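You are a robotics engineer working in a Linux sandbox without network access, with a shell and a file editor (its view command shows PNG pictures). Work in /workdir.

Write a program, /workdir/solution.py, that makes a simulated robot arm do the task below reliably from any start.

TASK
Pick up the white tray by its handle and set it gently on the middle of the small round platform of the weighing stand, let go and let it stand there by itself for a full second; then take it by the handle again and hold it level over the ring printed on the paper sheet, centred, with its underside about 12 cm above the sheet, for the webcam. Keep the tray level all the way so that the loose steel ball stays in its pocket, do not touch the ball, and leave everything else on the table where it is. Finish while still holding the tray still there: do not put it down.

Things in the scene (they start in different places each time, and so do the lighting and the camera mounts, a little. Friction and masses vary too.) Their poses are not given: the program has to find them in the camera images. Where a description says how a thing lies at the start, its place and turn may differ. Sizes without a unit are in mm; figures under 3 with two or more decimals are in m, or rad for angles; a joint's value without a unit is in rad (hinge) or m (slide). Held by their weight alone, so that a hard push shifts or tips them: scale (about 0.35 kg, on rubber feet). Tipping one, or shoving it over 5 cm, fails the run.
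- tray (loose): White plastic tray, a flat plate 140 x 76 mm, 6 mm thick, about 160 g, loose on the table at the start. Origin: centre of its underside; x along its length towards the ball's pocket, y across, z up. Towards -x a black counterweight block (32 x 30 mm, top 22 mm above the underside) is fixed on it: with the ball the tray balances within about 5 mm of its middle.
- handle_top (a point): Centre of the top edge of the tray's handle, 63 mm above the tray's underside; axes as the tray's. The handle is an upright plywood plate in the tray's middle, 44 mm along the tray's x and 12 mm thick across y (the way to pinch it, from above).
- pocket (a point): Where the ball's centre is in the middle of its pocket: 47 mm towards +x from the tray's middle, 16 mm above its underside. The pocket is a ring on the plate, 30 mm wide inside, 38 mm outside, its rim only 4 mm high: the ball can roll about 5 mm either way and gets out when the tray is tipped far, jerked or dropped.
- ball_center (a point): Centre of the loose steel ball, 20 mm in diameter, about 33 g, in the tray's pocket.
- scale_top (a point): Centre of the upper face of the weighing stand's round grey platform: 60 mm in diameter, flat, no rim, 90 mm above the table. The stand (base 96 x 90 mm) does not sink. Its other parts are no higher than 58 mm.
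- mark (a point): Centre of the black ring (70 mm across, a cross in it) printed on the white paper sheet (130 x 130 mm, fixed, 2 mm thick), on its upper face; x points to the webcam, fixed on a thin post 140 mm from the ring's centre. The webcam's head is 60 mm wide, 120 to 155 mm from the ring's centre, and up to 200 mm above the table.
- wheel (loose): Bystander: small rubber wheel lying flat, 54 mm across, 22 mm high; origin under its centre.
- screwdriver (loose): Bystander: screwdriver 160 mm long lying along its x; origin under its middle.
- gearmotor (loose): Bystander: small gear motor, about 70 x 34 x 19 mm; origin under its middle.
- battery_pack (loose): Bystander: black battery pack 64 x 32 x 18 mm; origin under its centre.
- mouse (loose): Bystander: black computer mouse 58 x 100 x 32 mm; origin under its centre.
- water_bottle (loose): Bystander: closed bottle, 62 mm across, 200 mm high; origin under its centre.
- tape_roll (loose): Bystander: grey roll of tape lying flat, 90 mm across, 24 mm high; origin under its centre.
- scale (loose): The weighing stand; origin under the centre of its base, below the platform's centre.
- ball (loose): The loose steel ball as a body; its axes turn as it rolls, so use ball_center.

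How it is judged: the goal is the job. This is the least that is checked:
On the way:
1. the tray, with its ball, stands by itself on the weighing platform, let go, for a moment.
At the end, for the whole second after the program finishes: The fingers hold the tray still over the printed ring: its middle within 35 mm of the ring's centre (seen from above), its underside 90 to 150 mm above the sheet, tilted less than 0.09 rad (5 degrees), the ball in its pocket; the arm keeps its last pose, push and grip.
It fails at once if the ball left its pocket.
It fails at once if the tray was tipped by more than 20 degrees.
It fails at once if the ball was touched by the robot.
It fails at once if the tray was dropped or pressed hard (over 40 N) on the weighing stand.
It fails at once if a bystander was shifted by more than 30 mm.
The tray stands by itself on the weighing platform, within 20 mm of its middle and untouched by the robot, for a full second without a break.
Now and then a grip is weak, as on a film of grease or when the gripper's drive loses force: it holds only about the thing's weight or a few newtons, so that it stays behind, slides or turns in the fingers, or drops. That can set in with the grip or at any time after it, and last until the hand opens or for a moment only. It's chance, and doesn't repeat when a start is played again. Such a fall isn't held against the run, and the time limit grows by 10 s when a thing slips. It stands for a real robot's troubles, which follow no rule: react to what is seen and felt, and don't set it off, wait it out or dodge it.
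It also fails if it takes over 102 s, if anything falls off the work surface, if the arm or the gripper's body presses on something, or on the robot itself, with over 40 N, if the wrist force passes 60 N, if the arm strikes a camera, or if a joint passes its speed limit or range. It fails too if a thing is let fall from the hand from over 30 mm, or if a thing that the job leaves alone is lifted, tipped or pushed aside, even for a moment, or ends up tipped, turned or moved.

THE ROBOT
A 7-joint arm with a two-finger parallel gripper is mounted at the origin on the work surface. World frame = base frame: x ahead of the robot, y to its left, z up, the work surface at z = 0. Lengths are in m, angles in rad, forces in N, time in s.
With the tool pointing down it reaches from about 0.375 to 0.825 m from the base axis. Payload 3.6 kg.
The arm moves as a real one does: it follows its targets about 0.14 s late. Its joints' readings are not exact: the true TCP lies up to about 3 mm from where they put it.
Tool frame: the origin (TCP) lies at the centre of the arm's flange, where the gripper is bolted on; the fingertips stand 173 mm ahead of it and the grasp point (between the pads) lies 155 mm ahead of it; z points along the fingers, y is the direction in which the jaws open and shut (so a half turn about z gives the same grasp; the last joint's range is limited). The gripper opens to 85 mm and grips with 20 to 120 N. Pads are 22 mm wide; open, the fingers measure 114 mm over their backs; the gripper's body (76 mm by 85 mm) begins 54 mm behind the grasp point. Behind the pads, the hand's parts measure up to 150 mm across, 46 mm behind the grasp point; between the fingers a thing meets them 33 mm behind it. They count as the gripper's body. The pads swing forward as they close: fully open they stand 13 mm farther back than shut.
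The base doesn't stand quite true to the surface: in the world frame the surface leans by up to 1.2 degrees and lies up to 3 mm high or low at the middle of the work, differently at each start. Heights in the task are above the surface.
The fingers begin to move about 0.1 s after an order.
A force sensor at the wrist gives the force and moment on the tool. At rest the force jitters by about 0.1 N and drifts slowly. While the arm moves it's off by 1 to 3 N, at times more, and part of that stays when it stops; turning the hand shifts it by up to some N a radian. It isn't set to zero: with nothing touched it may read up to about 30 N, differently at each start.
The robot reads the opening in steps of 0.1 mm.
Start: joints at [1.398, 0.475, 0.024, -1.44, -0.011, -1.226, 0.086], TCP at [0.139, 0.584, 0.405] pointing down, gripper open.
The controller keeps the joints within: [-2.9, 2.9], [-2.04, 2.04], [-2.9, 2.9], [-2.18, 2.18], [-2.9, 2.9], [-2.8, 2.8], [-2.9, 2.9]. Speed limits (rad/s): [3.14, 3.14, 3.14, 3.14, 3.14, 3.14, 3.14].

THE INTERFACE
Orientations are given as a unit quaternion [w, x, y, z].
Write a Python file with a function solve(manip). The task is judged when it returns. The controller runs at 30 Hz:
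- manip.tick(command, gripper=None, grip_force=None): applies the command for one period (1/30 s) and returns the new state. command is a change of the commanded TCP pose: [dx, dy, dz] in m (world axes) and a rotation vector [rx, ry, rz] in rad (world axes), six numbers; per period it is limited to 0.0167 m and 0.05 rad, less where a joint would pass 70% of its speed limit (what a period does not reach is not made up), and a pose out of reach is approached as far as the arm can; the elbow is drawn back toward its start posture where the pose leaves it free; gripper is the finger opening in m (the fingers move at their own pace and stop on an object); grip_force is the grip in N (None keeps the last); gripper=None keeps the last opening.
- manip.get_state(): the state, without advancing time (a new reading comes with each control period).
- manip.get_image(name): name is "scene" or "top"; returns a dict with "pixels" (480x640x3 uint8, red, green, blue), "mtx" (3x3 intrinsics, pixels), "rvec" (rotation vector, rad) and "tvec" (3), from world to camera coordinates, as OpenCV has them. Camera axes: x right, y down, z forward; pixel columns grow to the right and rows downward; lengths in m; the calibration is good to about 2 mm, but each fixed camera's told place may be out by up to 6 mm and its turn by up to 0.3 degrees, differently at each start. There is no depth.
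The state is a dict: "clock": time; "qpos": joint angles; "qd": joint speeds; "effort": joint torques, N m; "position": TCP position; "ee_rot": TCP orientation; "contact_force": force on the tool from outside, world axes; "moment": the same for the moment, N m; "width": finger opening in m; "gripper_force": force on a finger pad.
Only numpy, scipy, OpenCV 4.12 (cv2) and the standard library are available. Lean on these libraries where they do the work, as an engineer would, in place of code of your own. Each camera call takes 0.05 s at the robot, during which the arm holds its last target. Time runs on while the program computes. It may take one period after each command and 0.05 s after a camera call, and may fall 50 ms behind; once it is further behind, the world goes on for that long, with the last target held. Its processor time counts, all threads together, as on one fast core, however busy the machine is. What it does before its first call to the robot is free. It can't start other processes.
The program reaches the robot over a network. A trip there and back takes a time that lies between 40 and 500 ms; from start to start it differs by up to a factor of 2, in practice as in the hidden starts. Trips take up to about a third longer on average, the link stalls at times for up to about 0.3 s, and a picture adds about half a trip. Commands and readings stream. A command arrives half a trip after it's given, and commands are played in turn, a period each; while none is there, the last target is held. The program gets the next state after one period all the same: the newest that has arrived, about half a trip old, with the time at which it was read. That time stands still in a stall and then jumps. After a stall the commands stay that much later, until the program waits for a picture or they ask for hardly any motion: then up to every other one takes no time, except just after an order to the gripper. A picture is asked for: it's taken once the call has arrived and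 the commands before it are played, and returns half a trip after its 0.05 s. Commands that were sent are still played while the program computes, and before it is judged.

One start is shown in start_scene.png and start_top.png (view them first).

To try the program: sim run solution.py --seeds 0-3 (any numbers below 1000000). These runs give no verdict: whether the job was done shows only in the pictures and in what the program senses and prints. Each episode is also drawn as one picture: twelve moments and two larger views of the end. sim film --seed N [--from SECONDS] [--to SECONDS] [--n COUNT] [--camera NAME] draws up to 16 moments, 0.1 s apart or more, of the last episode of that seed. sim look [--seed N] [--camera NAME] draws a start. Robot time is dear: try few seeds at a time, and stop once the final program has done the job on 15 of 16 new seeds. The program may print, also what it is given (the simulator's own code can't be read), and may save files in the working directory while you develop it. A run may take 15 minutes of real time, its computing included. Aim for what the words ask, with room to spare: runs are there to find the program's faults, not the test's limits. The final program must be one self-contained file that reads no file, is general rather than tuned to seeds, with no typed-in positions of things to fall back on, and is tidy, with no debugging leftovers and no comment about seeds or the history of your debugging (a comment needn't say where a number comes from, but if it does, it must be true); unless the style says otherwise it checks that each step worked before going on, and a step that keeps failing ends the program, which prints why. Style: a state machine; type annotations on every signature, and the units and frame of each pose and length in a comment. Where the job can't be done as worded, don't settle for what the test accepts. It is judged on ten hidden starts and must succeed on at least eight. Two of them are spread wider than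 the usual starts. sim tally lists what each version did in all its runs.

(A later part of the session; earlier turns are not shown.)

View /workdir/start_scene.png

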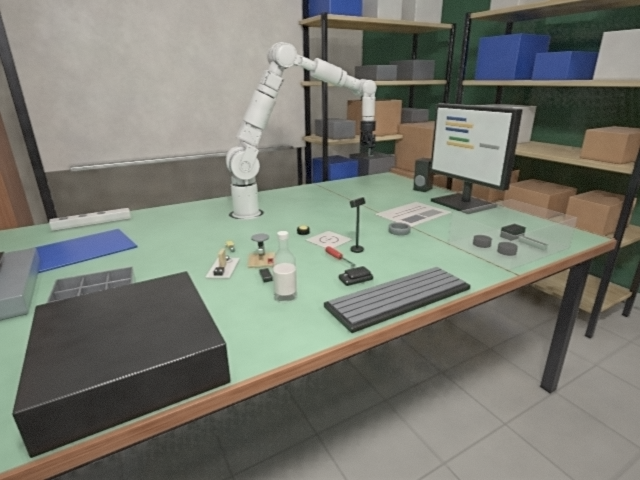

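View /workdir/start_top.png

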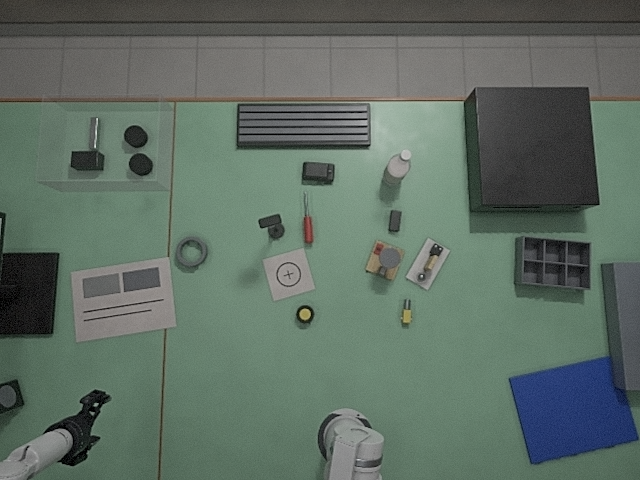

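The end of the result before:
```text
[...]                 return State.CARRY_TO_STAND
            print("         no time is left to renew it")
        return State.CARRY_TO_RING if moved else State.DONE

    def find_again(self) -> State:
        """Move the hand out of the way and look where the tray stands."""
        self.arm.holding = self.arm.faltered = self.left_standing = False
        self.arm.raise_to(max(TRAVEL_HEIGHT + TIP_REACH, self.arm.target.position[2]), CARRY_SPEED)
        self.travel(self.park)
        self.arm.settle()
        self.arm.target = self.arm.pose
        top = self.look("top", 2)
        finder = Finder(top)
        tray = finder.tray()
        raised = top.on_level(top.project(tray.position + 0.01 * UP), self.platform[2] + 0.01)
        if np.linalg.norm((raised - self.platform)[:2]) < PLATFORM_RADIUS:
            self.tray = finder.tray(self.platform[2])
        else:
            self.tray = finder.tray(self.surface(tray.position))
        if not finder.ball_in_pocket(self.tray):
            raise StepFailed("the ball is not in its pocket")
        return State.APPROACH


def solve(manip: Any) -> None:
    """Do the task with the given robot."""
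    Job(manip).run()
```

```bash
cd /workdir; python3 - <<'E'
s=open('dev.py').read()
def rep(a,b):
    global s
    assert a in s,a
    s=s.replace(a,b)
def cut(a,b,new):
    global s
    i=s.index(a);j=s.index(b,i);s=s[:i]+new+s[j:]
rep('''The hand turns the way round that the last joint allows. With force_limit (N)
        it stops, and returns False, if the upward force grows by that or the grip falters.''','''The hand turns about its fingertips, the way round that the last joint allows.
        With force_limit (N) it stops, and returns False, if the upward force grows
        by that much or the grip falters.''')
cut("            position = np.array([np.interp","            if force_limit is None",'''            position = np.array([np.interp(share * along[-1], along, axis) for axis in way.T])
            tip = position + reaches[0] + share * (reaches[1] - reaches[0])
            rotation = (Rotation.from_rotvec(leans[0] + share * (leans[1] - leans[0]))
                        * hand_down(yaws[0] + share * (yaws[1] - yaws[0])))
            self.tick(Pose(tip - rotation.apply(TIP_REACH * UP), rotation))
''')
rep("        angle = np.hypot(yaws","        reaches = [p.rotation.apply(TIP_REACH * UP) for p in (start, goal)]  # m, TCP to fingertips\n        angle = np.hypot(yaws")
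cut("    def has_slipped","    def overlap",'''    def has_slipped(self, since: Pose | None = None) -> bool:
        """Whether the tray has moved in the fingers; notes its new place there.

        since is the tray (tool frame) as seen at this same spot, which allows a finer
        test. It takes two looks to say yes, or a dip in grip force if the view is poor.
        """
        reference, distance = (self.held, SLIP_DISTANCE) if since is None else (since, CREEP_DISTANCE)
        felt, self.arm.faltered = self.arm.faltered, False
        for _ in range(2):
            self.seen = self.see_held_tray()
            if self.seen is None:
                return felt
            if not differ(self.seen, reference, distance, SLIP_ANGLE):
                return False
        print("         the tray has moved in the fingers")
        self.held = self.seen
        return True

''')
rep("SLIP_DISTANCE = 0.0045  # m, of the tray in the tool frame\n","SLIP_DISTANCE = 0.005  # m, of the tray in the tool frame\nCREEP_DISTANCE = 0.003  # m, the same between two looks at one spot\n")
rep('''        self.held = self.arm.pose.inverse() @ self.tray
''','''        self.held = self.arm.pose.inverse() @ self.tray
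        self.seen = self.see_held_tray()
''')
rep("        if self.has_slipped() or self.arm.grip_is_weak:\n","        if self.has_slipped(self.seen) or self.arm.grip_is_weak:\n            print(\"         the grip is not sound\")\n")
cut("        before = self.seen\n","        doubtful =","        self.arm.wait(STEADY_TIME)\n        sliding = self.has_slipped(self.seen)\n")
rep('''        return State.CARRY_TO_RING if moved else State.DONE
''','''        if moved:
            return State.CARRY_TO_RING
        tray = self.arm.pose @ (self.seen or self.held)
        x, y, z = tray.position - self.mark.position
        print(f"         {'seen' if self.seen else 'reckoned'} {np.hypot(x, y) * 1000:.0f} mm off the "
              f"ring's centre, {z * 1000:.0f} mm above it, tilted {np.degrees(tilt_of(tray)):.1f} deg")
        return State.DONE
''')
cut("            spots = itertools","            rotation = Rotation.from_rotvec([-side",'''            spots = [np.array([x, self.first["top"].origin[1] + side * y, TRAVEL_HEIGHT])
                     for x, y in itertools.product(SHOW_X, SHOW_Y)]
            tip = sorted(spots, key=clutter)[8 * self.failures[State.CALIBRATE]]
''')
rep("TRAVEL_HEIGHT =","SHOW_X = np.arange(0.56, 0.67, 0.02)  # m, world: where the fingertips may be shown\nSHOW_Y = np.arange(-0.06, 0.11, 0.02)  # m, from under the top camera towards the wrist\nTRAVEL_HEIGHT =")
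rep("            # The fingers point in under the top camera, so that the wrist does not hide them.\n","            # The plainest backdrop is best; a new attempt tries another.\n")
rep("        failures: Counter[State] = Counter()\n","")
rep(" failures[state]"," self.failures[state]")
rep("        self.park =","        self.failures: Counter[State] = Counter()\n        self.park =")
rep("quality < 0.07","quality < 0.05")
rep("        x, y = self.peak(paper * line)\n","        x, y = self.peak(paper * line)\n")
open('dev.py','w').write(s)
open('solution.py','w').write(''.join(l for l in s.splitlines(True) if '#DBG' not in l))
E
awk 'length>104' solution.py; python3 -c "import solution"; sim run solution.py --seeds 200-203
```

```text
            for half_x, back, start, end in ((0.010, 0.014, 0.125, 0.175), (0.020, 0.030, 0.080, 0.130))]
        webcams = [side[:2] for side in sides if post[self.distance_to(side) < 0.008].max(initial=0) > 0.65]
seed 200: ran (59.65 s, 4.07 s of it while the program computed)
  peaks (forces smoothed over 0.04 s; joint_speed as a share of its limit): {'wrist_N': 9.13, 'joint_speed': 0.4}
  printed:
      0.0 s  SURVEY
      1.3 s  CALIBRATE
     11.3 s  MEASURE
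     11.3 s  APPROACH
     15.0 s  GRASP
     20.0 s  LIFT
     22.2 s  CARRY_TO_STAND
     30.0 s  SET_DOWN
     38.0 s  LET_GO
     43.1 s  GRASP
     48.0 s  LIFT
     50.3 s  CARRY_TO_RING
     56.9 s  HOLD
             seen 1 mm off the ring's centre, 121 mm above it, tilted 0.1 deg
     58.0 s  Done: the tray is held over the ring.
seed 201: ran (63.39 s, 4.3 s of it while the program computed)
  peaks (forces smoothed over 0.04 s; joint_speed as a share of its limit): {'wrist_N': 6.62, 'joint_speed': 0.25}
  printed:
      0.0 s  SURVEY
      1.7 s  CALIBRATE
     14.9 s  MEASURE
     14.9 s  APPROACH
     18.4 s  GRASP
     25.2 s  LIFT
     27.7 s  CARRY_TO_STAND
     33.3 s  SET_DOWN
     40.2 s  LET_GO
     45.1 s  GRASP
     50.3 s  LIFT
     53.0 s  CARRY_TO_RING
     60.2 s  HOLD
             seen 1 mm off the ring's centre, 120 mm above it, tilted 1.8 deg
     61.6 s  Done: the tray is held over the ring.
seed 202: ran (67.58 s, 4.07 s of it while the program computed)
  peaks (forces smoothed over 0.04 s; joint_speed as a share of its limit): {'wrist_N': 8.22, 'joint_speed': 0.27}
  printed:
      0.0 s  SURVEY
      1.4 s  CALIBRATE
     13.5 s  MEASURE
     13.5 s  APPROACH
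     16.8 s  GRASP
     23.0 s  LIFT
     25.3 s  CARRY_TO_STAND
     34.0 s  SET_DOWN
     42.8 s  LET_GO
     47.8 s  GRASP
     52.7 s  LIFT
     55.0 s  CARRY_TO_RING
     64.6 s  HOLD
             seen 1 mm off the ring's centre, 121 mm above it, tilted 0.3 deg
     65.9 s  Done: the tray is held over the ring.
seed 203: ran (59.43 s, 4.2 s of it while the program computed)
  peaks (forces smoothed over 0.04 s; joint_speed as a share of its limit): {'wrist_N': 7.3, 'joint_speed': 0.24}
  printed:
      0.0 s  SURVEY
      1.2 s  CALIBRATE
     12.5 s  MEASURE
     12.5 s  APPROACH
     16.0 s  GRASP
     22.6 s  LIFT
     25.0 s  CARRY_TO_STAND
     29.8 s  SET_DOWN
     37.4 s  LET_GO
     42.4 s  GRASP
     47.3 s  LIFT
     49.5 s  CARRY_TO_RING
     56.6 s  HOLD
             seen 2 mm off the ring's centre, 121 mm above it, tilted 0.7 deg
     57.8 s  Done: the tray is held over the ring.
seed 200 drawn, picture: /workdir/pics/film_20_200.png
seed 201 drawn, picture: /workdir/pics/film_20_201.png
seed 202 drawn, picture: /workdir/pics/film_20_202.png
seed 203 drawn, picture: /workdir/pics/film_20_203.png
4 run
```

View /workdir/pics/film_20_202.png

```bash
cd /workdir; sed -n '1,/^class Arm/p' solution.py
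```

```bash
cd /workdir; sed -n '/^class Arm/,/^class Job/p' solution.py; sim tally
```

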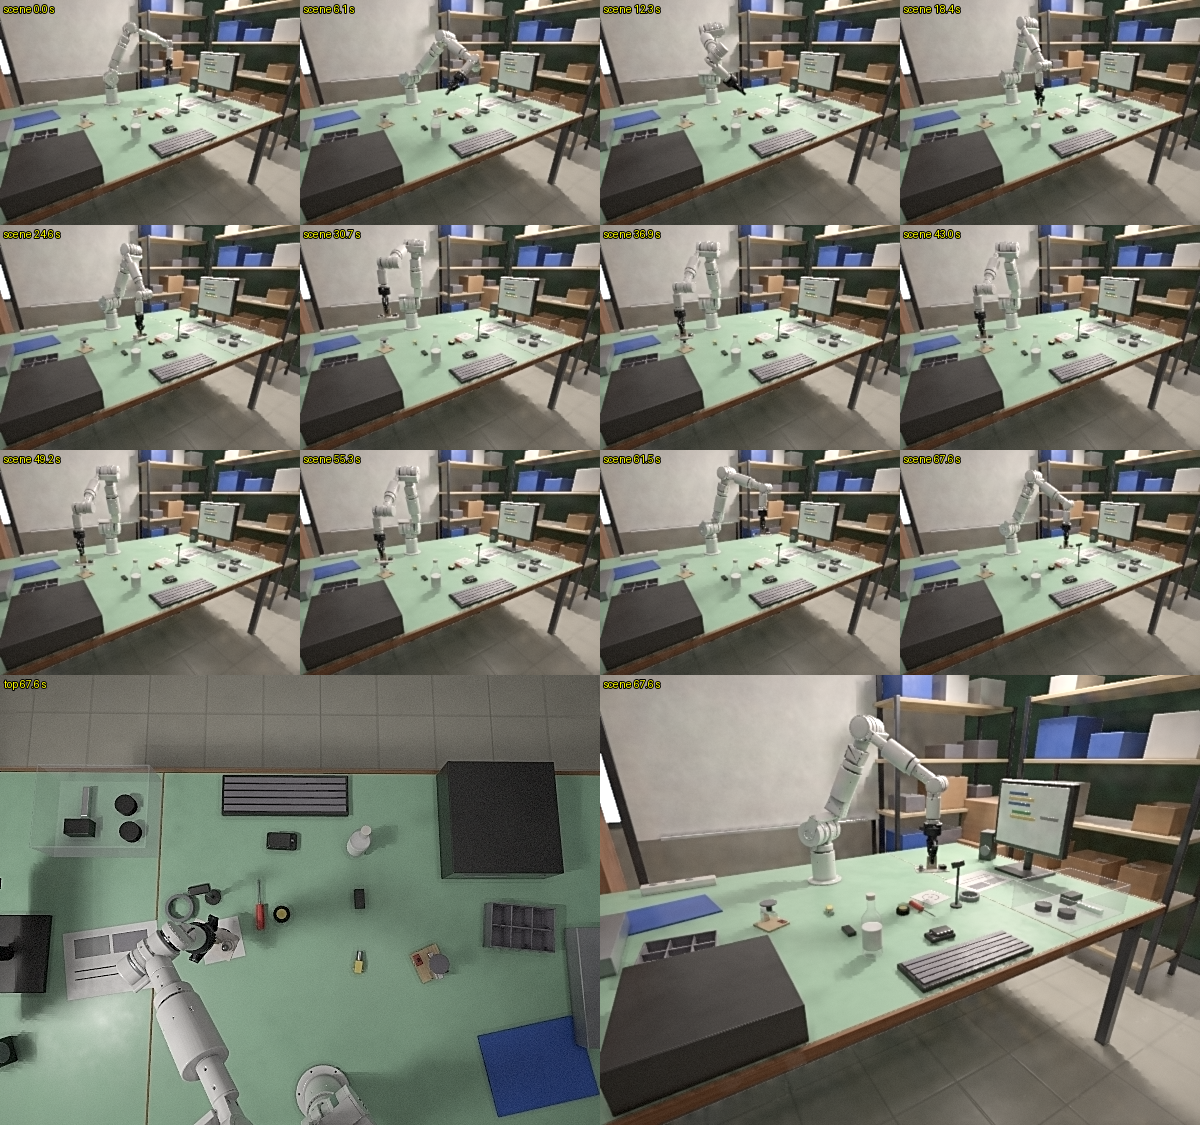

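```text
"""Weigh the tray on the stand, then hold it over the printed ring.

Units are m, rad, N and s. Poses are in the world (robot base) frame unless a
comment names another frame; "px" means image pixels.

Things are found by correlation in the top picture and then measured by fitting
drawn models to the pictures. The robot's own fingertips calibrate the cameras.
"""
from __future__ import annotations

import itertools
from collections import Counter, deque
from dataclasses import dataclass, replace
from enum import Enum, auto
from typing import Any, Callable, Iterable, Sequence

import cv2
import numpy as np
from scipy.optimize import least_squares
from scipy.spatial.transform import Rotation

Array = np.ndarray
Model = list[Array]  # convex point sets (m, world), to be painted in this order

cv2.setNumThreads(1)

# Things: lengths in m; tray parts as (low corner, high corner) in the tray frame.
PLATE = ((-0.070, -0.038, 0.0), (0.070, 0.038, 0.006))
BLOCK = ((-0.0625, -0.015, 0.006), (-0.0305, 0.015, 0.022))
HANDLE = ((-0.022, -0.006, 0.006), (0.022, 0.006, 0.063))
SCREWS = np.array([[-0.054, -0.0076, 0.023], [-0.054, 0.0076, 0.023]])  # m, on the block
BALL = np.array([0.047, 0.0, 0.016])  # m, centre, tray frame
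BALL_RADIUS = 0.010
SCREW_RADIUS = 0.003
POCKET_RADIUS = 0.019
POCKET_Z = (0.006, 0.010)  # m, foot and top of its rim, tray frame
HANDLE_THICKNESS = 0.012
PLATFORM_HEIGHT = 0.090  # m above the surface
PLATFORM_RADIUS = 0.030
SHEET_HEIGHT = 0.002  # m above the surface
SHEET_HALF = 0.065
RING_RADIUS = 0.035
WEBCAM_DISTANCE = 0.140  # m from the ring's centre
TALLEST = 0.200  # m above the surface: webcam and bottle

# Hand: lengths in m along the tool's z axis from the TCP.
TIP_REACH = 0.173
GRASP_REACH = 0.155
# The shut fingertips as measured in the pictures: (low corner, high corner), m, tool frame.
SHUT_PADS = ((-0.0077, -0.0059, 0.120), (0.0077, 0.0059, 0.1721))
SHUT_BACKS = ((-0.0062, -0.0118, 0.120), (0.0062, 0.0118, 0.1647))

# Gripping.
GRIP_HEIGHT = 0.042  # m, of the grasp point above the tray's underside
GRIP_FORCE = 50.0  # N
OPENING = 0.044  # m, around the handle
HOVER = 0.050  # m above the grasp pose, where the fingertips clear the handle
TRIAL_LIFT = 0.020  # m, before the grip is checked
LEAST_OVERLAP = 0.022  # m of the handle between the fingers
SLIP_DISTANCE = 0.005  # m, of the tray in the tool frame
CREEP_DISTANCE = 0.003  # m, the same between two looks at one spot
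SLIP_ANGLE = 0.05  # rad, of the tray in the tool frame

# Moving.
REACH = (0.39, 0.78)  # m from the base axis, for carrying
WRIST_RANGE = 2.3  # rad, of the hand's heading from its bearing
SHOW_LEAN = 0.8  # rad from upright, when showing the fingertips
SHOW_X = np.arange(0.56, 0.67, 0.02)  # m, world: where the fingertips may be shown
SHOW_Y = np.arange(-0.06, 0.11, 0.02)  # m, from under the top camera towards the wrist
TRAVEL_HEIGHT = TALLEST + 0.035  # m, world, of the empty fingertips
CARRY_GAP = 0.045  # m, of the tray's underside above the platform's level
BERTH = 0.150  # m, wanted between the centres of the tray and a tall thing
LEAST_BERTH = 0.125  # m, the same where a way starts or ends near one
TRAVEL_SPEED = 0.35  # m/s
CARRY_SPEED = 0.16  # m/s: too slow for the ball to jump the rim at a sudden stop
CARRY_TURN_RATE = 0.7  # rad/s
REACH_SPEED = 0.035  # m/s, near the handle or a support
FINGER_SPEED = 0.04  # m/s

# Setting down and holding.
COARSE_GAP = 0.012  # m above a support, where the lowering by feel starts
COARSE_SPEED = 0.005  # m/s
FINE_GAP = 0.004  # m above a support, where it slows down
FINE_SPEED = 0.002  # m/s
TOUCH_FORCE = 2.0  # N
BUMP_FORCE = 6.0  # N
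CENTRED = 0.010  # m, of the tray's middle from the platform's
STANDING_TIME = 1.2  # s, with the hand withdrawn
STEADY_TIME = 0.4  # s between two looks at the held tray
LATEST_REGRIP = 80.0  # s on the clock, for going back to the stand
HOLD_HEIGHT = 0.120  # m, of the tray's underside above the sheet

# Area searched for things (m, world), and the cell size of its maps (m).
MAP_X = (0.25, 1.00)
MAP_Y = (-0.60, 0.60)
MAP_CELL = 0.003

UP = np.array([0.0, 0.0, 1.0])


class StepFailed(Exception):
    """A step did not work; the message says why."""


# --------------------------------------------------------------------------- geometry

@dataclass(frozen=True)
class Pose:
    """A frame: origin (m) and orientation in its parent frame."""

    position: Array
    rotation: Rotation

    def apply(self, points: Array) -> Array:
        """Take points (m) from this frame to the parent frame."""
        return points @ self.rotation.as_matrix().T + self.position

    def __matmul__(self, child: Pose) -> Pose:
        return Pose(self.apply(child.position), self.rotation * child.rotation)

    def inverse(self) -> Pose:
        return Pose(-self.rotation.inv().apply(self.position), self.rotation.inv())

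    def moved(self, offset: Array) -> Pose:
        """The same frame shifted by offset (m, parent axes)."""
        return Pose(self.position + offset, self.rotation)

    @property
    def yaw(self) -> float:
        """Heading of the x axis (rad, about the parent's z)."""
        x_axis = self.rotation.as_matrix()[:, 0]
        return float(np.arctan2(x_axis[1], x_axis[0]))


def flat_pose(position: Sequence[float], yaw: float) -> Pose:
    """A level frame at position (m, world) with the given heading (rad)."""
    return Pose(np.array(position, float), Rotation.from_rotvec(yaw * UP))


def box(low: Sequence[float], high: Sequence[float]) -> Array:
    """The corners (m) of an axis-aligned box; the odd rows are its top face."""
    return np.array(list(itertools.product(*zip(low, high))))


def circle(centre: Array, radius: float) -> Array:
    """Points (m) on a level circle, in the frame of its centre."""
    angles = np.linspace(0.0, 2 * np.pi, 20, endpoint=False)
    return centre + radius * np.c_[np.cos(angles), np.sin(angles), np.zeros(20)]


# --------------------------------------------------------------------------- pictures

@dataclass(frozen=True)
class View:
    """A picture and the camera that took it."""

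    rgb: Array  # float32, 0..255
    matrix: Array  # intrinsics, px
    rotation: Array  # world to camera
    translation: Array  # m, world to camera
    shift: Array  # px, correction added to every projection
    hidden: Array | None = None  # mask of the pixels to leave out of fits
    hue_weight: float = 1.0  # of colour differences against brightness in fits

    @property
    def origin(self) -> Array:
        """The camera's centre (m, world)."""
        return -self.rotation.T @ self.translation

    def project(self, points: Array) -> Array:
        """Pixels (column, row) of points (m, world)."""
        rays = (points @ self.rotation.T + self.translation) @ self.matrix.T
        return rays[..., :2] / rays[..., 2:] + self.shift

    def mask_of(self, model: Model) -> Array:
        """The pixels that a model covers, as ones among zeros."""
        mask = np.zeros(self.rgb.shape[:2], np.uint8)
        for points in model:
            cv2.fillConvexPoly(mask, cv2.convexHull(np.int32(self.project(points).round())), 1)
        return mask

    def on_level(self, pixel: Array, z: float) -> Array:
        """The point (m, world) at height z (m, world) that a pixel shows."""
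        ray = self.rotation.T @ np.linalg.solve(self.matrix, np.r_[pixel - self.shift, 1.0])
        return self.origin + ray * (z - self.origin[2]) / ray[2]


def tray_model(pose: Pose, view: View) -> Model:
    """The tray with its ball at pose (world), far parts first."""
    plate, block, handle = (pose.apply(box(*part)) for part in (PLATE, BLOCK, HANDLE))
    screws = [pose.apply(circle(screw, SCREW_RADIUS)) for screw in SCREWS]
    pocket = pose.apply(np.vstack([circle(np.r_[BALL[:2], z], POCKET_RADIUS) for z in POCKET_Z]))
    ball = pose.apply(BALL) + circle(np.zeros(3), BALL_RADIUS) @ view.rotation
    parts = [[block, block[1::2], *screws], [handle, handle[1::2]], [pocket, ball]]
    parts.sort(key=lambda part: -np.linalg.norm((part[0].mean(0) - view.origin)[:2]))
    return [plate, plate[1::2], *itertools.chain(*parts)]


def finger_space(hand: Pose, width: float) -> Model:
    """Boxes around the fingers and their links, for the TCP at hand (world) and opening width (m)."""
    return [hand.apply(box((-half_x, -width / 2 - back, start), (half_x, width / 2 + back, end)))
            for half_x, back, start, end in ((0.010, 0.014, 0.125, 0.175), (0.020, 0.030, 0.080, 0.130))]


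def platform_model(centre: Array) -> Model:
    """The platform whose upper face is centred at centre (m, world)."""
    face = circle(centre, PLATFORM_RADIUS)
    return [np.vstack([face, face - 0.004 * UP]), face]


def sheet_model(pose: Pose) -> Model:
    """The sheet and its ring, for the mark at pose (world)."""
    paper = box((-SHEET_HALF, -SHEET_HALF, 0.0), (SHEET_HALF, SHEET_HALF, 0.0))[1::2]
    return [pose.apply(paper), circle(pose.position, RING_RADIUS),
            circle(pose.position, RING_RADIUS - 0.003)]


def fingertip_model(hand: Pose, view: View) -> Model:
    """The shut fingers and their faces towards the camera, for the TCP at hand (world)."""
    pads, backs = box(*SHUT_PADS), box(*SHUT_BACKS)
    camera = hand.inverse().apply(view.origin)  # m, tool frame
    pad_sides = pads[pads[:, 0] * camera[0] > 0]
    near_back = backs[backs[:, 1] * camera[1] > 0]
    near_finger = np.vstack([near_back, near_back * (1, SHUT_PADS[1][1] / SHUT_BACKS[1][1], 1)])
    return [hand.apply(points) for points in (backs, pads, pad_sides, near_finger, near_back)]


def depth_inside(outline: Array, pixels: Array) -> Array:
    """How far (px) each pixel lies inside the convex hull of outline (px); negative outside."""
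    hull = outline[cv2.convexHull(outline.astype(np.float32), returnPoints=False).ravel()]
    edges = np.roll(hull, -1, axis=0) - hull
    normals = np.c_[-edges[:, 1], edges[:, 0]] / (np.hypot(*edges.T)[:, None] + 1e-9)
    return (normals @ pixels.T - np.sum(normals * hull, axis=1)[:, None]).min(axis=0)


class Patch:
    """The pixels on and around a model, for comparing drawn models with the picture.

    Each part of a model takes the colour that suits the picture best, short of
    the table's green, so the lighting does not matter. The background is a blend of colours that varies
    around the patch, and of an earlier picture if there is one.
    """

    COLOUR_AXES = np.array([[0.3, 0.6, 0.1], [1.0, -1.0, 0.0], [0.0, -1.0, 1.0]]).T
    LEAST_RED_OVER_GREEN = -8.0
    SECTORS = 8

    def __init__(self, view: View, extent: Array, margin: float, earlier: View | None) -> None:
        """Cover the points extent (m, world) and margin (px) around them."""
        outline = view.project(extent)
        low = np.maximum(outline.min(0) - margin, 0).astype(int)
        high = np.minimum(outline.max(0) + margin + 2, view.rgb.shape[1::-1]).astype(int)
        pixels = np.mgrid[low[0]:high[0], low[1]:high[1]].reshape(2, -1).T
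        self.view = view
        self.pixels = pixels[depth_inside(outline, pixels) > -margin]
        if view.hidden is not None:
            visible = ~view.hidden[self.pixels[:, 1], self.pixels[:, 0]]
            if visible.mean() > 0.2:
                self.pixels = self.pixels[visible]
        if len(self.pixels) < 30:
            raise StepFailed("a thing lies outside the picture")
        columns, rows = self.pixels.T
        self.colours = view.rgb[rows, columns] @ self.COLOUR_AXES
        offsets = (self.pixels - self.pixels.mean(0)) / self.pixels.std(0)
        bearing = np.arctan2(offsets[:, 1], offsets[:, 0]) / (2 * np.pi) * self.SECTORS
        apart = (bearing[:, None] - np.arange(self.SECTORS) + 1) % self.SECTORS - 1
        self.background = np.maximum(1 - np.abs(apart), 0)
        if earlier is not None:
            self.background = np.c_[self.background, earlier.rgb[rows, columns] / 255]
        self.contrast = np.sum(self.residual([]) ** 2)

    def residual(self, model: Model) -> Array:
        """Picture minus drawn model, per pixel and colour axis."""
        clear = np.ones(len(self.pixels))
        layers = []
        for points in reversed(model):
            cover = 0.5 + 0.5 * np.tanh(1.5 * depth_inside(self.view.project(points), self.pixels))
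            layers.append(clear * cover)
            clear = clear * (1 - cover)
        basis = np.column_stack([*layers, self.background * clear[:, None]])
        normal = basis.T @ basis + 1e-3 * np.eye(basis.shape[1])
        paint = np.linalg.solve(normal, basis.T @ self.colours)
        paint[:len(layers), 1] = np.maximum(paint[:len(layers), 1], self.LEAST_RED_OVER_GREEN)
        weights = (1.0, self.view.hue_weight, self.view.hue_weight)
        return ((self.colours - basis @ paint) * weights).ravel()

    def score(self, model: Model) -> float:
        """The share (0..1) of the patch's contrast that the model explains."""
        return float(1 - np.sum(self.residual(model) ** 2) / self.contrast)


def fit_model(view: View, draw: Callable[[Array], Model], starts: Iterable[Sequence[float]],
              step: Sequence[float], earlier: View | None = None,
              shown: Callable[[Array], Array] | None = None) -> tuple[Array, float]:
    """Refine the best few of starts so that draw(parameters) matches the picture.

    step is a typical change of each parameter, in that parameter's unit;
    shown(parameters) gives points (m, world) that span the part to be compared,
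    by default the whole model. Returns the parameters and their score (0..1).
    """
    def patch_at(values: Array) -> Patch:
        return Patch(view, shown(values) if shown else np.vstack(draw(values)), 3.5, earlier)

    def refined(values: Array) -> tuple[Array, float]:
        for _ in range(2):
            patch = patch_at(values)
            change = least_squares(lambda x: patch.residual(draw(values + x * step)),
                                   np.zeros(len(step)), loss="soft_l1", f_scale=12.0,
                                   ftol=1e-3, xtol=1e-2, max_nfev=10).x
            values = values + change * step
        return values, patch_at(values).score(draw(values))

    ranked = sorted(np.array(list(starts), float),
                    key=lambda values: -patch_at(values).score(draw(values)))
    return max(map(refined, ranked[:3]), key=lambda fit: fit[1])


def colour_at(view: View, points: Array) -> Array:
    """The red, green and blue that the picture shows at points (m, world)."""
    pixels = view.project(np.atleast_2d(points)).astype(np.float32)
    return cv2.remap(view.rgb, pixels[None], None, cv2.INTER_LINEAR,
                     borderMode=cv2.BORDER_REPLICATE)[0]


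def greenness(rgb: Array) -> Array:
    """How much green exceeds red and blue, as a share of the brightness."""
    return (rgb[..., 1] - (rgb[..., 0] + rgb[..., 2]) / 2) / (rgb.mean(axis=-1) + 10)


def painted_out(view: View, model: Model) -> View:
    """The picture with the model's thing painted over in the table's colour.

    Other dark things, which may stand in front of the tray, are marked as hidden.
    """
    mask = view.mask_of(model)
    thing, around = (cv2.dilate(mask, np.ones((size, size), np.uint8)) > 0 for size in (7, 41))
    green = greenness(view.rgb) > 0.06
    table = np.median(view.rgb[around & green if np.any(around & green) else green], axis=0)
    _, blobs = cv2.connectedComponents(np.uint8(view.rgb.mean(axis=2) < 0.58 * table.mean()))
    dark = np.isin(blobs, blobs[~thing]) & (blobs > 0)
    return replace(view, rgb=np.where((thing & ~dark)[..., None], table, view.rgb),
                   hidden=cv2.dilate(np.uint8(dark), np.ones((3, 3), np.uint8)) > 0)


def fingertip_error(view: View, earlier: View, hand: Pose) -> Array | None:
    """How far (px) the shut fingertips appear from where the TCP pose hand (world) puts them."""
    def shifted(offset: Array) -> Pose:
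        return hand.moved(offset @ view.rotation[:2])

    ends = box((-0.011, -0.012, TIP_REACH - 0.020), (0.011, 0.012, TIP_REACH))  # m, tool frame
    offset, score = fit_model(view, lambda v: fingertip_model(shifted(v), view),
                              itertools.product(np.arange(-0.015, 0.016, 0.003), repeat=2),
                              (0.002, 0.002), earlier, lambda v: shifted(v).apply(ends))
    tip = TIP_REACH * UP
    if score < 0.4:
        return None
    return view.project(shifted(offset).apply(tip)) - view.project(hand.apply(tip))


def rise_of(top: View, scene: View, place: Array, draw: Callable[[Array], Model]) -> float | None:
    """How much higher (m) than place (m, world) the scene camera puts a thing seen there from the top.

    draw(offset) is its model moved by offset (m, world). None if the two cameras disagree.
    """
    sight = (top.origin - place) / (top.origin - place)[2]
    (rise, side), score = fit_model(
        scene, lambda v: draw(v[0] * sight + v[1] * scene.rotation[0]),
        itertools.product(np.arange(-0.012, 0.013, 0.003), (-0.003, 0.0, 0.003)), (0.002, 0.002))
    return float(rise) if score > 0.35 and abs(side) < 0.008 and abs(rise) < 0.016 else None


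def fit_plane(samples: list[tuple[Array, float]]) -> Array:
    """Height (m) and two slopes of a nearly level plane through (x and y, z) samples (m)."""
    def residual(plane: Array) -> Array:
        misfits = [(plane @ np.r_[1.0, place] - z) / 0.0012 for place, z in samples]
        return np.r_[misfits, plane / (0.004, 0.012, 0.012)]

    return least_squares(residual, np.zeros(3), loss="soft_l1", x_scale=0.01).x


class Finder:
    """Finds things in a picture from the top camera, taking the surface to be at z = 0."""

    def __init__(self, view: View) -> None:
        self.view = view
        self.grid = np.stack(np.meshgrid(np.arange(*MAP_X, MAP_CELL), np.arange(*MAP_Y, MAP_CELL),
                                         indexing="ij"), axis=-1)  # m, world x and y
        rgb = cv2.GaussianBlur(view.rgb, (0, 0), 0.7)
        table = np.median(self.flatten(rgb, 0.0)[::4, ::4].reshape(-1, 3), axis=0)
        on_table = greenness(rgb) > 0.6 * greenness(table)
        weight = cv2.GaussianBlur(np.float32(on_table), (0, 0), 20) + 1e-3
        lighting = (cv2.GaussianBlur(rgb.mean(axis=2) * on_table, (0, 0), 20)
                    + 1e-3 * table.mean()) / weight
        brightness = rgb.mean(axis=2) / lighting
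        neutral = np.clip(2.0 - 3.0 * greenness(rgb) / greenness(table), 0, 1)
        warmth = ((rgb[..., 0] - rgb[..., 2]) / (rgb.mean(axis=2) + 10)
                  - (table[0] - table[2]) / (table.mean() + 10))
        # Memberships (0..1) of each pixel in the colour classes.
        self.wood = np.clip((warmth - 0.14) / 0.12, 0, 1)
        self.grey = neutral * (1 - self.wood) * np.clip((brightness - 0.45) / 0.2, 0, 1)
        self.white = self.grey * np.clip((brightness - 0.7) / 0.2, 0, 1)
        self.cluttered = np.maximum(neutral, np.clip((0.9 - brightness) / 0.2, 0, 1))
        self.brightness = brightness  # as a share of the table's nearby

    def flatten(self, image: Array, z: float) -> Array:
        """Resample an image onto the map's cells at height z (m, world)."""
        points = np.dstack([self.grid, np.full(self.grid.shape[:2], z)])
        return cv2.remap(np.float32(image), np.float32(self.view.project(points)), None,
                         cv2.INTER_LINEAR)

    @staticmethod
    def kernel_axes(reach: float, yaw: float = 0.0) -> tuple[Array, Array]:
        """Coordinates (m) of a kernel's cells out to reach (m), in a frame turned by yaw."""
        cells = int(reach / MAP_CELL) + 1
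        x, y = np.mgrid[-cells:cells + 1, -cells:cells + 1] * MAP_CELL
        return x * np.cos(yaw) + y * np.sin(yaw), y * np.cos(yaw) - x * np.sin(yaw)

    def band_mean(self, image: Array, z: float, inner: float, outer: float) -> Array:
        """Map of the image's mean between two radii (m) around each cell at height z (m)."""
        radius = np.hypot(*self.kernel_axes(outer))
        band = np.float32((radius >= inner) & (radius <= outer))
        return cv2.filter2D(self.flatten(image, z), -1, band / band.sum())

    def peak(self, scores: Array) -> Array:
        """The place (m, world x and y) of a map's highest cell."""
        return self.grid[np.unravel_index(np.argmax(scores), scores.shape)]

    def distance_to(self, point: Array) -> Array:
        """Map of the distance (m) from a point (m, world), seen from above."""
        return np.linalg.norm(self.grid - point[:2], axis=-1)

    def mark(self) -> Pose:
        """The ring's centre (world); its heading is right but for quarter turns."""
        paper = np.minimum(self.band_mean(self.white, SHEET_HEIGHT, 0.042, 0.060),
                           self.band_mean(self.white, SHEET_HEIGHT, 0.0, 0.027))
        line = (self.band_mean(self.brightness, SHEET_HEIGHT, 0.040, 0.046)
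                - self.band_mean(self.brightness, SHEET_HEIGHT, 0.031, 0.036))
        x, y = self.peak(paper * line)
        starts = [(x, y, yaw) for yaw in np.arange(0.0, np.pi / 2, 0.13)]
        (x, y, yaw), score = fit_model(
            self.view, lambda v: sheet_model(flat_pose((v[0], v[1], SHEET_HEIGHT), v[2])),
            starts, (0.002, 0.002, 0.03))
        if score < 0.25:
            raise StepFailed("the printed ring is not to be seen")
        return flat_pose((x, y, SHEET_HEIGHT), yaw)

    def platform(self, tray: Pose) -> Array:
        """The platform's centre (m, world): a grey disc over wood, away from the tray (world)."""
        disc = (self.band_mean(self.grey, PLATFORM_HEIGHT, 0.0, 0.027)
                - 0.7 * self.band_mean(self.grey, PLATFORM_HEIGHT, 0.033, 0.042))
        scores = disc * np.minimum(self.band_mean(self.wood, 0.01, 0.0, 0.055), 0.25) / 0.25
        scores *= self.distance_to(tray.position) > 0.07
        (x, y), score = fit_model(self.view, lambda v: platform_model(np.r_[v, PLATFORM_HEIGHT]),
                                  [self.peak(scores)], (0.002, 0.002))
        if scores.max() < 0.3 or score < 0.1:
            raise StepFailed("the weighing platform is not to be seen")
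        return np.array([x, y, PLATFORM_HEIGHT])

    def tray(self, z: float = 0.0) -> Pose:
        """The tray's pose (world), supposing that it lies flat with its underside at z (m)."""
        white = self.flatten(self.white, z + 0.006)
        brightness = self.flatten(self.brightness, z + 0.012)
        wood = self.flatten(self.wood, z + 0.050)
        yaws = np.arange(0.0, 2 * np.pi, np.pi / 18)
        scores = []
        for yaw in yaws:
            x, y = self.kernel_axes(0.095, yaw)
            inside = np.minimum(PLATE[1][0] - np.abs(x), PLATE[1][1] - np.abs(y))  # m
            plate, border, block, handle = (np.float32(mask / mask.sum()) for mask in (
                (inside > 0.002) & (np.abs(y) > 0.018), (inside < -0.003) & (inside > -0.012),
                (np.abs(x + BALL[0]) < 0.014) & (np.abs(y) < 0.013),
                (np.abs(x) < 0.020) & (np.abs(y) < 0.005)))
            scores.append(np.maximum(cv2.filter2D(white, -1, plate - 0.6 * border), 0) ** 2
                          * np.clip(0.3 + 2 * cv2.filter2D(brightness, -1, plate - block), 0, 1)
                          * (0.3 + cv2.filter2D(wood, -1, handle)))
        best, headings = np.max(scores, axis=0), yaws[np.argmax(scores, axis=0)]
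        fits = []
        for _ in range(3):
            cell = np.unravel_index(np.argmax(best), best.shape)
            values, score = fit_model(
                self.view, lambda v: tray_model(flat_pose((v[0], v[1], z), v[2]), self.view),
                [(*self.grid[cell], headings[cell] + turn) for turn in (0.0, np.pi)],
                (0.002, 0.002, 0.03))
            fits.append((best[cell] * score, *values))
            best = best * (self.distance_to(self.grid[cell]) > 0.05)
        quality, x, y, yaw = max(fits)
        if quality < 0.05:
            raise StepFailed("the tray is not to be seen lying flat")
        return flat_pose((x, y, z), yaw)

    def ball_in_pocket(self, tray: Pose) -> bool:
        """Whether something darker than the plate lies in the pocket of the tray (world)."""
        def brightness(centres: list[tuple[float, float, float]], radius: float) -> Array:
            points = np.vstack([circle(np.array(centre), radius) for centre in centres])
            return colour_at(self.view, tray.apply(points)).mean(axis=1)

        pocket = np.r_[brightness([tuple(BALL)], 0.004), brightness([tuple(BALL)], 0.008)]
        plate = brightness([(BALL[0], -0.029, 0.006), (BALL[0], 0.029, 0.006)], 0.004)
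        return bool(np.percentile(pocket, 20) < 0.8 * np.median(plate))

    def tall_things(self, mark: Pose, tray: Pose, platform: Array) -> Array | None:
        """The places (m, world x and y) of webcam and bottle; None if either is not seen."""
        sides = mark.apply(WEBCAM_DISTANCE * np.array([[1, 0, 0], [0, 1, 0], [-1, 0, 0], [0, -1, 0]]))
        post = np.minimum(self.band_mean(self.cluttered, 0.005, 0.0, 0.018),
                          self.band_mean(self.cluttered, TALLEST - 0.010, 0.0, 0.010))
        webcams = [side[:2] for side in sides if post[self.distance_to(side) < 0.008].max(initial=0) > 0.65]
        bottle = (np.minimum.reduce([self.band_mean(self.white, z, 0.0, radius) for z, radius in
                                     ((0.04, 0.024), (0.11, 0.024), (TALLEST, 0.011))])
                  - 2 * self.band_mean(self.white, 0.09, 0.060, 0.075))
        for known in (mark.position, tray.position, platform):
            bottle *= self.distance_to(known) > 0.08
        if not webcams or bottle.max() < 0.45:
            return None
        return np.array([*webcams, self.peak(bottle)])


# --------------------------------------------------------------------------- arm

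class GripLost(Exception):
    """The handle is no longer between the fingers."""


def hand_down(yaw: float) -> Rotation:
    """The tool pointing down, its x axis at the given heading (rad, world)."""
    return Rotation.from_euler("xz", [np.pi, yaw])


def wrap(angle: float, period: float = 2 * np.pi) -> float:
    """The angle (rad) brought within half a period of zero."""
    return (angle + period / 2) % period - period / 2


def azimuth(point: Array) -> float:
    """The bearing (rad) of a point (m, world) from the base."""
    return float(np.arctan2(point[1], point[0]))


def arc(start: Array, end: Array, bulge: float = 0.0) -> Array:
    """Points (m, world) of a way around the base, pushed out by bulge (m) in its middle."""
    share = np.linspace(0.0, 1.0, 80)
    radius, bearing, z = np.linspace(*([np.hypot(*p[:2]), azimuth(p), p[2]] for p in (start, end)),
                                     len(share)).T
    radius = radius + bulge * np.sin(np.pi * share)
    return np.c_[radius * np.cos(bearing), radius * np.sin(bearing), z]


class Arm:
```

```text
class Arm:
    """Smooth, watched motions of the TCP and the fingers."""

    PERIOD = 1 / 30  # s
    RAMP = 0.5  # s to reach full speed
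    LAG = 0.45  # s by which a reading usually trails its command

    def __init__(self, manip: Any) -> None:
        self.manip = manip
        self.state = manip.get_state()
        self.target = self.pose  # commanded TCP pose, world
        self.holding = False
        self.faltered = False  # the grip's force has dipped since this was last cleared
        self.forces = deque([self.state["contact_force"]], maxlen=6)  # N, world

    @property
    def pose(self) -> Pose:
        """The TCP's pose (world) as last read."""
        return Pose(np.array(self.state["position"]),
                    Rotation.from_quat(np.roll(self.state["ee_rot"], -1)))

    @property
    def clock(self) -> float:
        return float(self.state["clock"])

    @property
    def width(self) -> float:
        """The fingers' opening (m) as last read."""
        return float(self.state["width"])

    @property
    def grip_is_weak(self) -> bool:
        return bool(self.state["gripper_force"] < GRIP_FORCE * 0.8)

    def upward_force(self, count: int = 2) -> float:
        """The mean of the last readings of the upward force on the tool (N, with its offset)."""
        return float(np.mean([force[2] for force in list(self.forces)[-count:]]))

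    def tick(self, goal: Pose | None = None, opening: float | None = None) -> None:
        """Command the TCP pose goal (world) and the opening (m) for one period."""
        goal = goal or self.target
        turn = (goal.rotation * self.target.rotation.inv()).as_rotvec()
        self.state = self.manip.tick(np.r_[goal.position - self.target.position, turn],
                                     gripper=opening,
                                     grip_force=None if opening is None else GRIP_FORCE)
        self.target = goal
        self.forces.append(self.state["contact_force"])
        self.faltered |= self.holding and self.grip_is_weak
        if self.holding and self.width < HANDLE_THICKNESS / 2:
            self.holding = False
            raise GripLost("the handle slid out of the fingers")

    def wait(self, duration: float) -> None:
        """Hold still for duration (s) by the robot's clock."""
        end = self.clock + duration
        while self.clock < end:
            self.tick()

    def settle(self) -> None:
        """Wait until the commands have been played and the TCP rests."""
        self.wait(self.LAG - 0.12)
        for _ in range(20):
            before = self.pose
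            self.wait(0.12)
            if (np.linalg.norm(self.pose.position - before.position) < 0.00015
                    and (self.pose.rotation * before.rotation.inv()).magnitude() < 0.001):
                return

    def glide(self, goal: Pose, speed: float, way: Array | None = None,
              turn_rate: float = 0.9, force_limit: float | None = None) -> bool:
        """Send the TCP to goal (world) at speed (m/s), straight or along way (m, world).

        The hand turns about its fingertips, the way round that the last joint allows.
        With force_limit (N) it stops, and returns False, if the upward force grows
        by that much or the grip falters.
        """
        start = self.target
        if way is None:
            way = np.array([start.position, goal.position])
        along = np.r_[0.0, np.cumsum(np.linalg.norm(np.diff(way, axis=0), axis=1) + 1e-9)]
        yaws = [azimuth(p.position) + wrap(p.yaw - azimuth(p.position)) for p in (start, goal)]
        leans = [(p.rotation * hand_down(p.yaw).inv()).as_rotvec() for p in (start, goal)]
        reaches = [p.rotation.apply(TIP_REACH * UP) for p in (start, goal)]  # m, TCP to fingertips
        angle = np.hypot(yaws[1] - yaws[0], np.linalg.norm(leans[1] - leans[0]))
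        cruise = int(max(along[-1] / speed, angle / turn_rate) / self.PERIOD) + 3
        pace = np.convolve(np.ones(cruise), np.hanning(int(self.RAMP / self.PERIOD) + 2)[1:-1])
        resting = self.upward_force(6)
        for share in np.cumsum(pace) / pace.sum():
            position = np.array([np.interp(share * along[-1], along, axis) for axis in way.T])
            tip = position + reaches[0] + share * (reaches[1] - reaches[0])
            rotation = (Rotation.from_rotvec(leans[0] + share * (leans[1] - leans[0]))
                        * hand_down(yaws[0] + share * (yaws[1] - yaws[0])))
            self.tick(Pose(tip - rotation.apply(TIP_REACH * UP), rotation))
            if force_limit is None:
                continue
            if self.upward_force() - resting > force_limit:
                self.tick(self.pose)
                return False
            if self.faltered and not self.grip_is_weak:
                return False
        return True

    def arrive(self) -> None:
        """Come to rest, and make up what the controller left out on the way."""
        goal = self.target
        for _ in range(3):
            self.settle()
            miss = np.linalg.norm(self.pose.position - goal.position)  # m
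            skew = (self.pose.rotation * goal.rotation.inv()).magnitude()  # rad
            if miss < 0.0022 and skew < 0.006:
                return
            self.target = self.pose
            self.glide(goal, 0.05, turn_rate=0.3)
        self.settle()
        if np.linalg.norm(self.pose.position - goal.position) > 0.005:
            raise StepFailed("the arm does not reach its goal")

    def raise_to(self, z: float, speed: float) -> None:
        """Send the TCP straight up or down to height z (m, world) at speed (m/s)."""
        self.glide(self.target.moved((z - self.target.position[2]) * UP), speed)

    def feel_down(self, z: float, speed: float) -> bool:
        """Lower the TCP towards height z (m, world) at speed (m/s); True once the load rests."""
        unloaded = self.upward_force(6)
        clocks = deque([-np.inf], maxlen=3)
        while self.target.position[2] > z:
            clocks.append(self.clock)
            stalled = clocks[0] == clocks[-1]  # no new readings: do not go on blind
            self.tick(self.target.moved(-speed * self.PERIOD * (not stalled) * UP))
            if self.upward_force() - unloaded > TOUCH_FORCE:
                self.tick(self.target.moved(speed * self.LAG / 2 * UP))
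                self.settle()
                if self.upward_force(6) - unloaded > TOUCH_FORCE * 0.7:
                    return True
        return False

    def set_fingers(self, opening: float, speed: float) -> None:
        """Order the fingers to opening (m) at speed (m/s)."""
        steps = int(abs(opening - self.width) / speed / self.PERIOD) + 2
        for value in np.linspace(self.width, opening, steps)[1:]:
            self.tick(opening=float(value))

    def await_fingers(self) -> None:
        """Wait until the fingers have stopped."""
        self.wait(self.LAG)
        for _ in range(15):
            before = self.width
            self.wait(0.12)
            if abs(self.width - before) < 0.00025:
                return


# --------------------------------------------------------------------------- job

class State(Enum):
    SURVEY = auto()
    CALIBRATE = auto()
    MEASURE = auto()
    APPROACH = auto()
    GRASP = auto()
    LIFT = auto()
    CARRY_TO_STAND = auto()
    SET_DOWN = auto()
    LET_GO = auto()
    CARRY_TO_RING = auto()
    HOLD = auto()
    FIND_AGAIN = auto()
    DONE = auto()


def tilt_of(pose: Pose) -> float:
    """The angle (rad) between a frame's z axis and its parent's."""
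    return float(np.arccos(np.clip(pose.rotation.as_matrix()[2, 2], -1, 1)))


def differ(a: Pose, b: Pose, distance: float, angle: float) -> bool:
    """Whether two poses differ by distance (m) along z, twice that across, or by angle (rad)."""
    return bool(np.linalg.norm((a.position - b.position) * (0.5, 0.5, 1)) > distance
                or (a.rotation * b.rotation.inv()).magnitude() > angle)


class Job:
version 1, cap.py: 2 runs, on seeds 0-1; peak wrist force 0 N, highest fall 0 mm, largest shift of a thing to be left alone 0 mm
version 2, cap2.py: 1 runs, on seeds 3; peak wrist force 1 N, highest fall 0 mm, largest shift of a thing to be left alone 0 mm
version 3, run.py: 1 runs, on seeds 3; peak wrist force 3 N, highest fall 0 mm, largest shift of a thing to be left alone 0 mm
version 4, run.py: 1 runs, on seeds 0; peak wrist force 18 N, highest fall 6 mm, largest shift of a thing to be left alone 0 mm
version 5, run.py: 3 runs, on seeds 1-3; peak wrist force 10 N, highest fall 0 mm, largest shift of a thing to be left alone 0 mm
version 6, run.py: 6 runs, on seeds 4-9; peak wrist force 9 N, highest fall 1 mm, largest shift of a thing to be left alone 0 mm
version 7, injA.py: 1 runs, on seeds 10; peak wrist force 15 N, highest fall 12 mm, largest shift of a thing to be left alone 0 mm
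version 8, injB.py: 1 runs, on seeds 11; peak wrist force 7 N, highest fall 102 mm, largest shift of a thing to be left alone 0 mm
version 9, solution.py as it stands: 4 runs, on seeds 200-203; peak wrist force 9 N, highest fall 1 mm, largest shift of a thing to be left alone 0 mm
```

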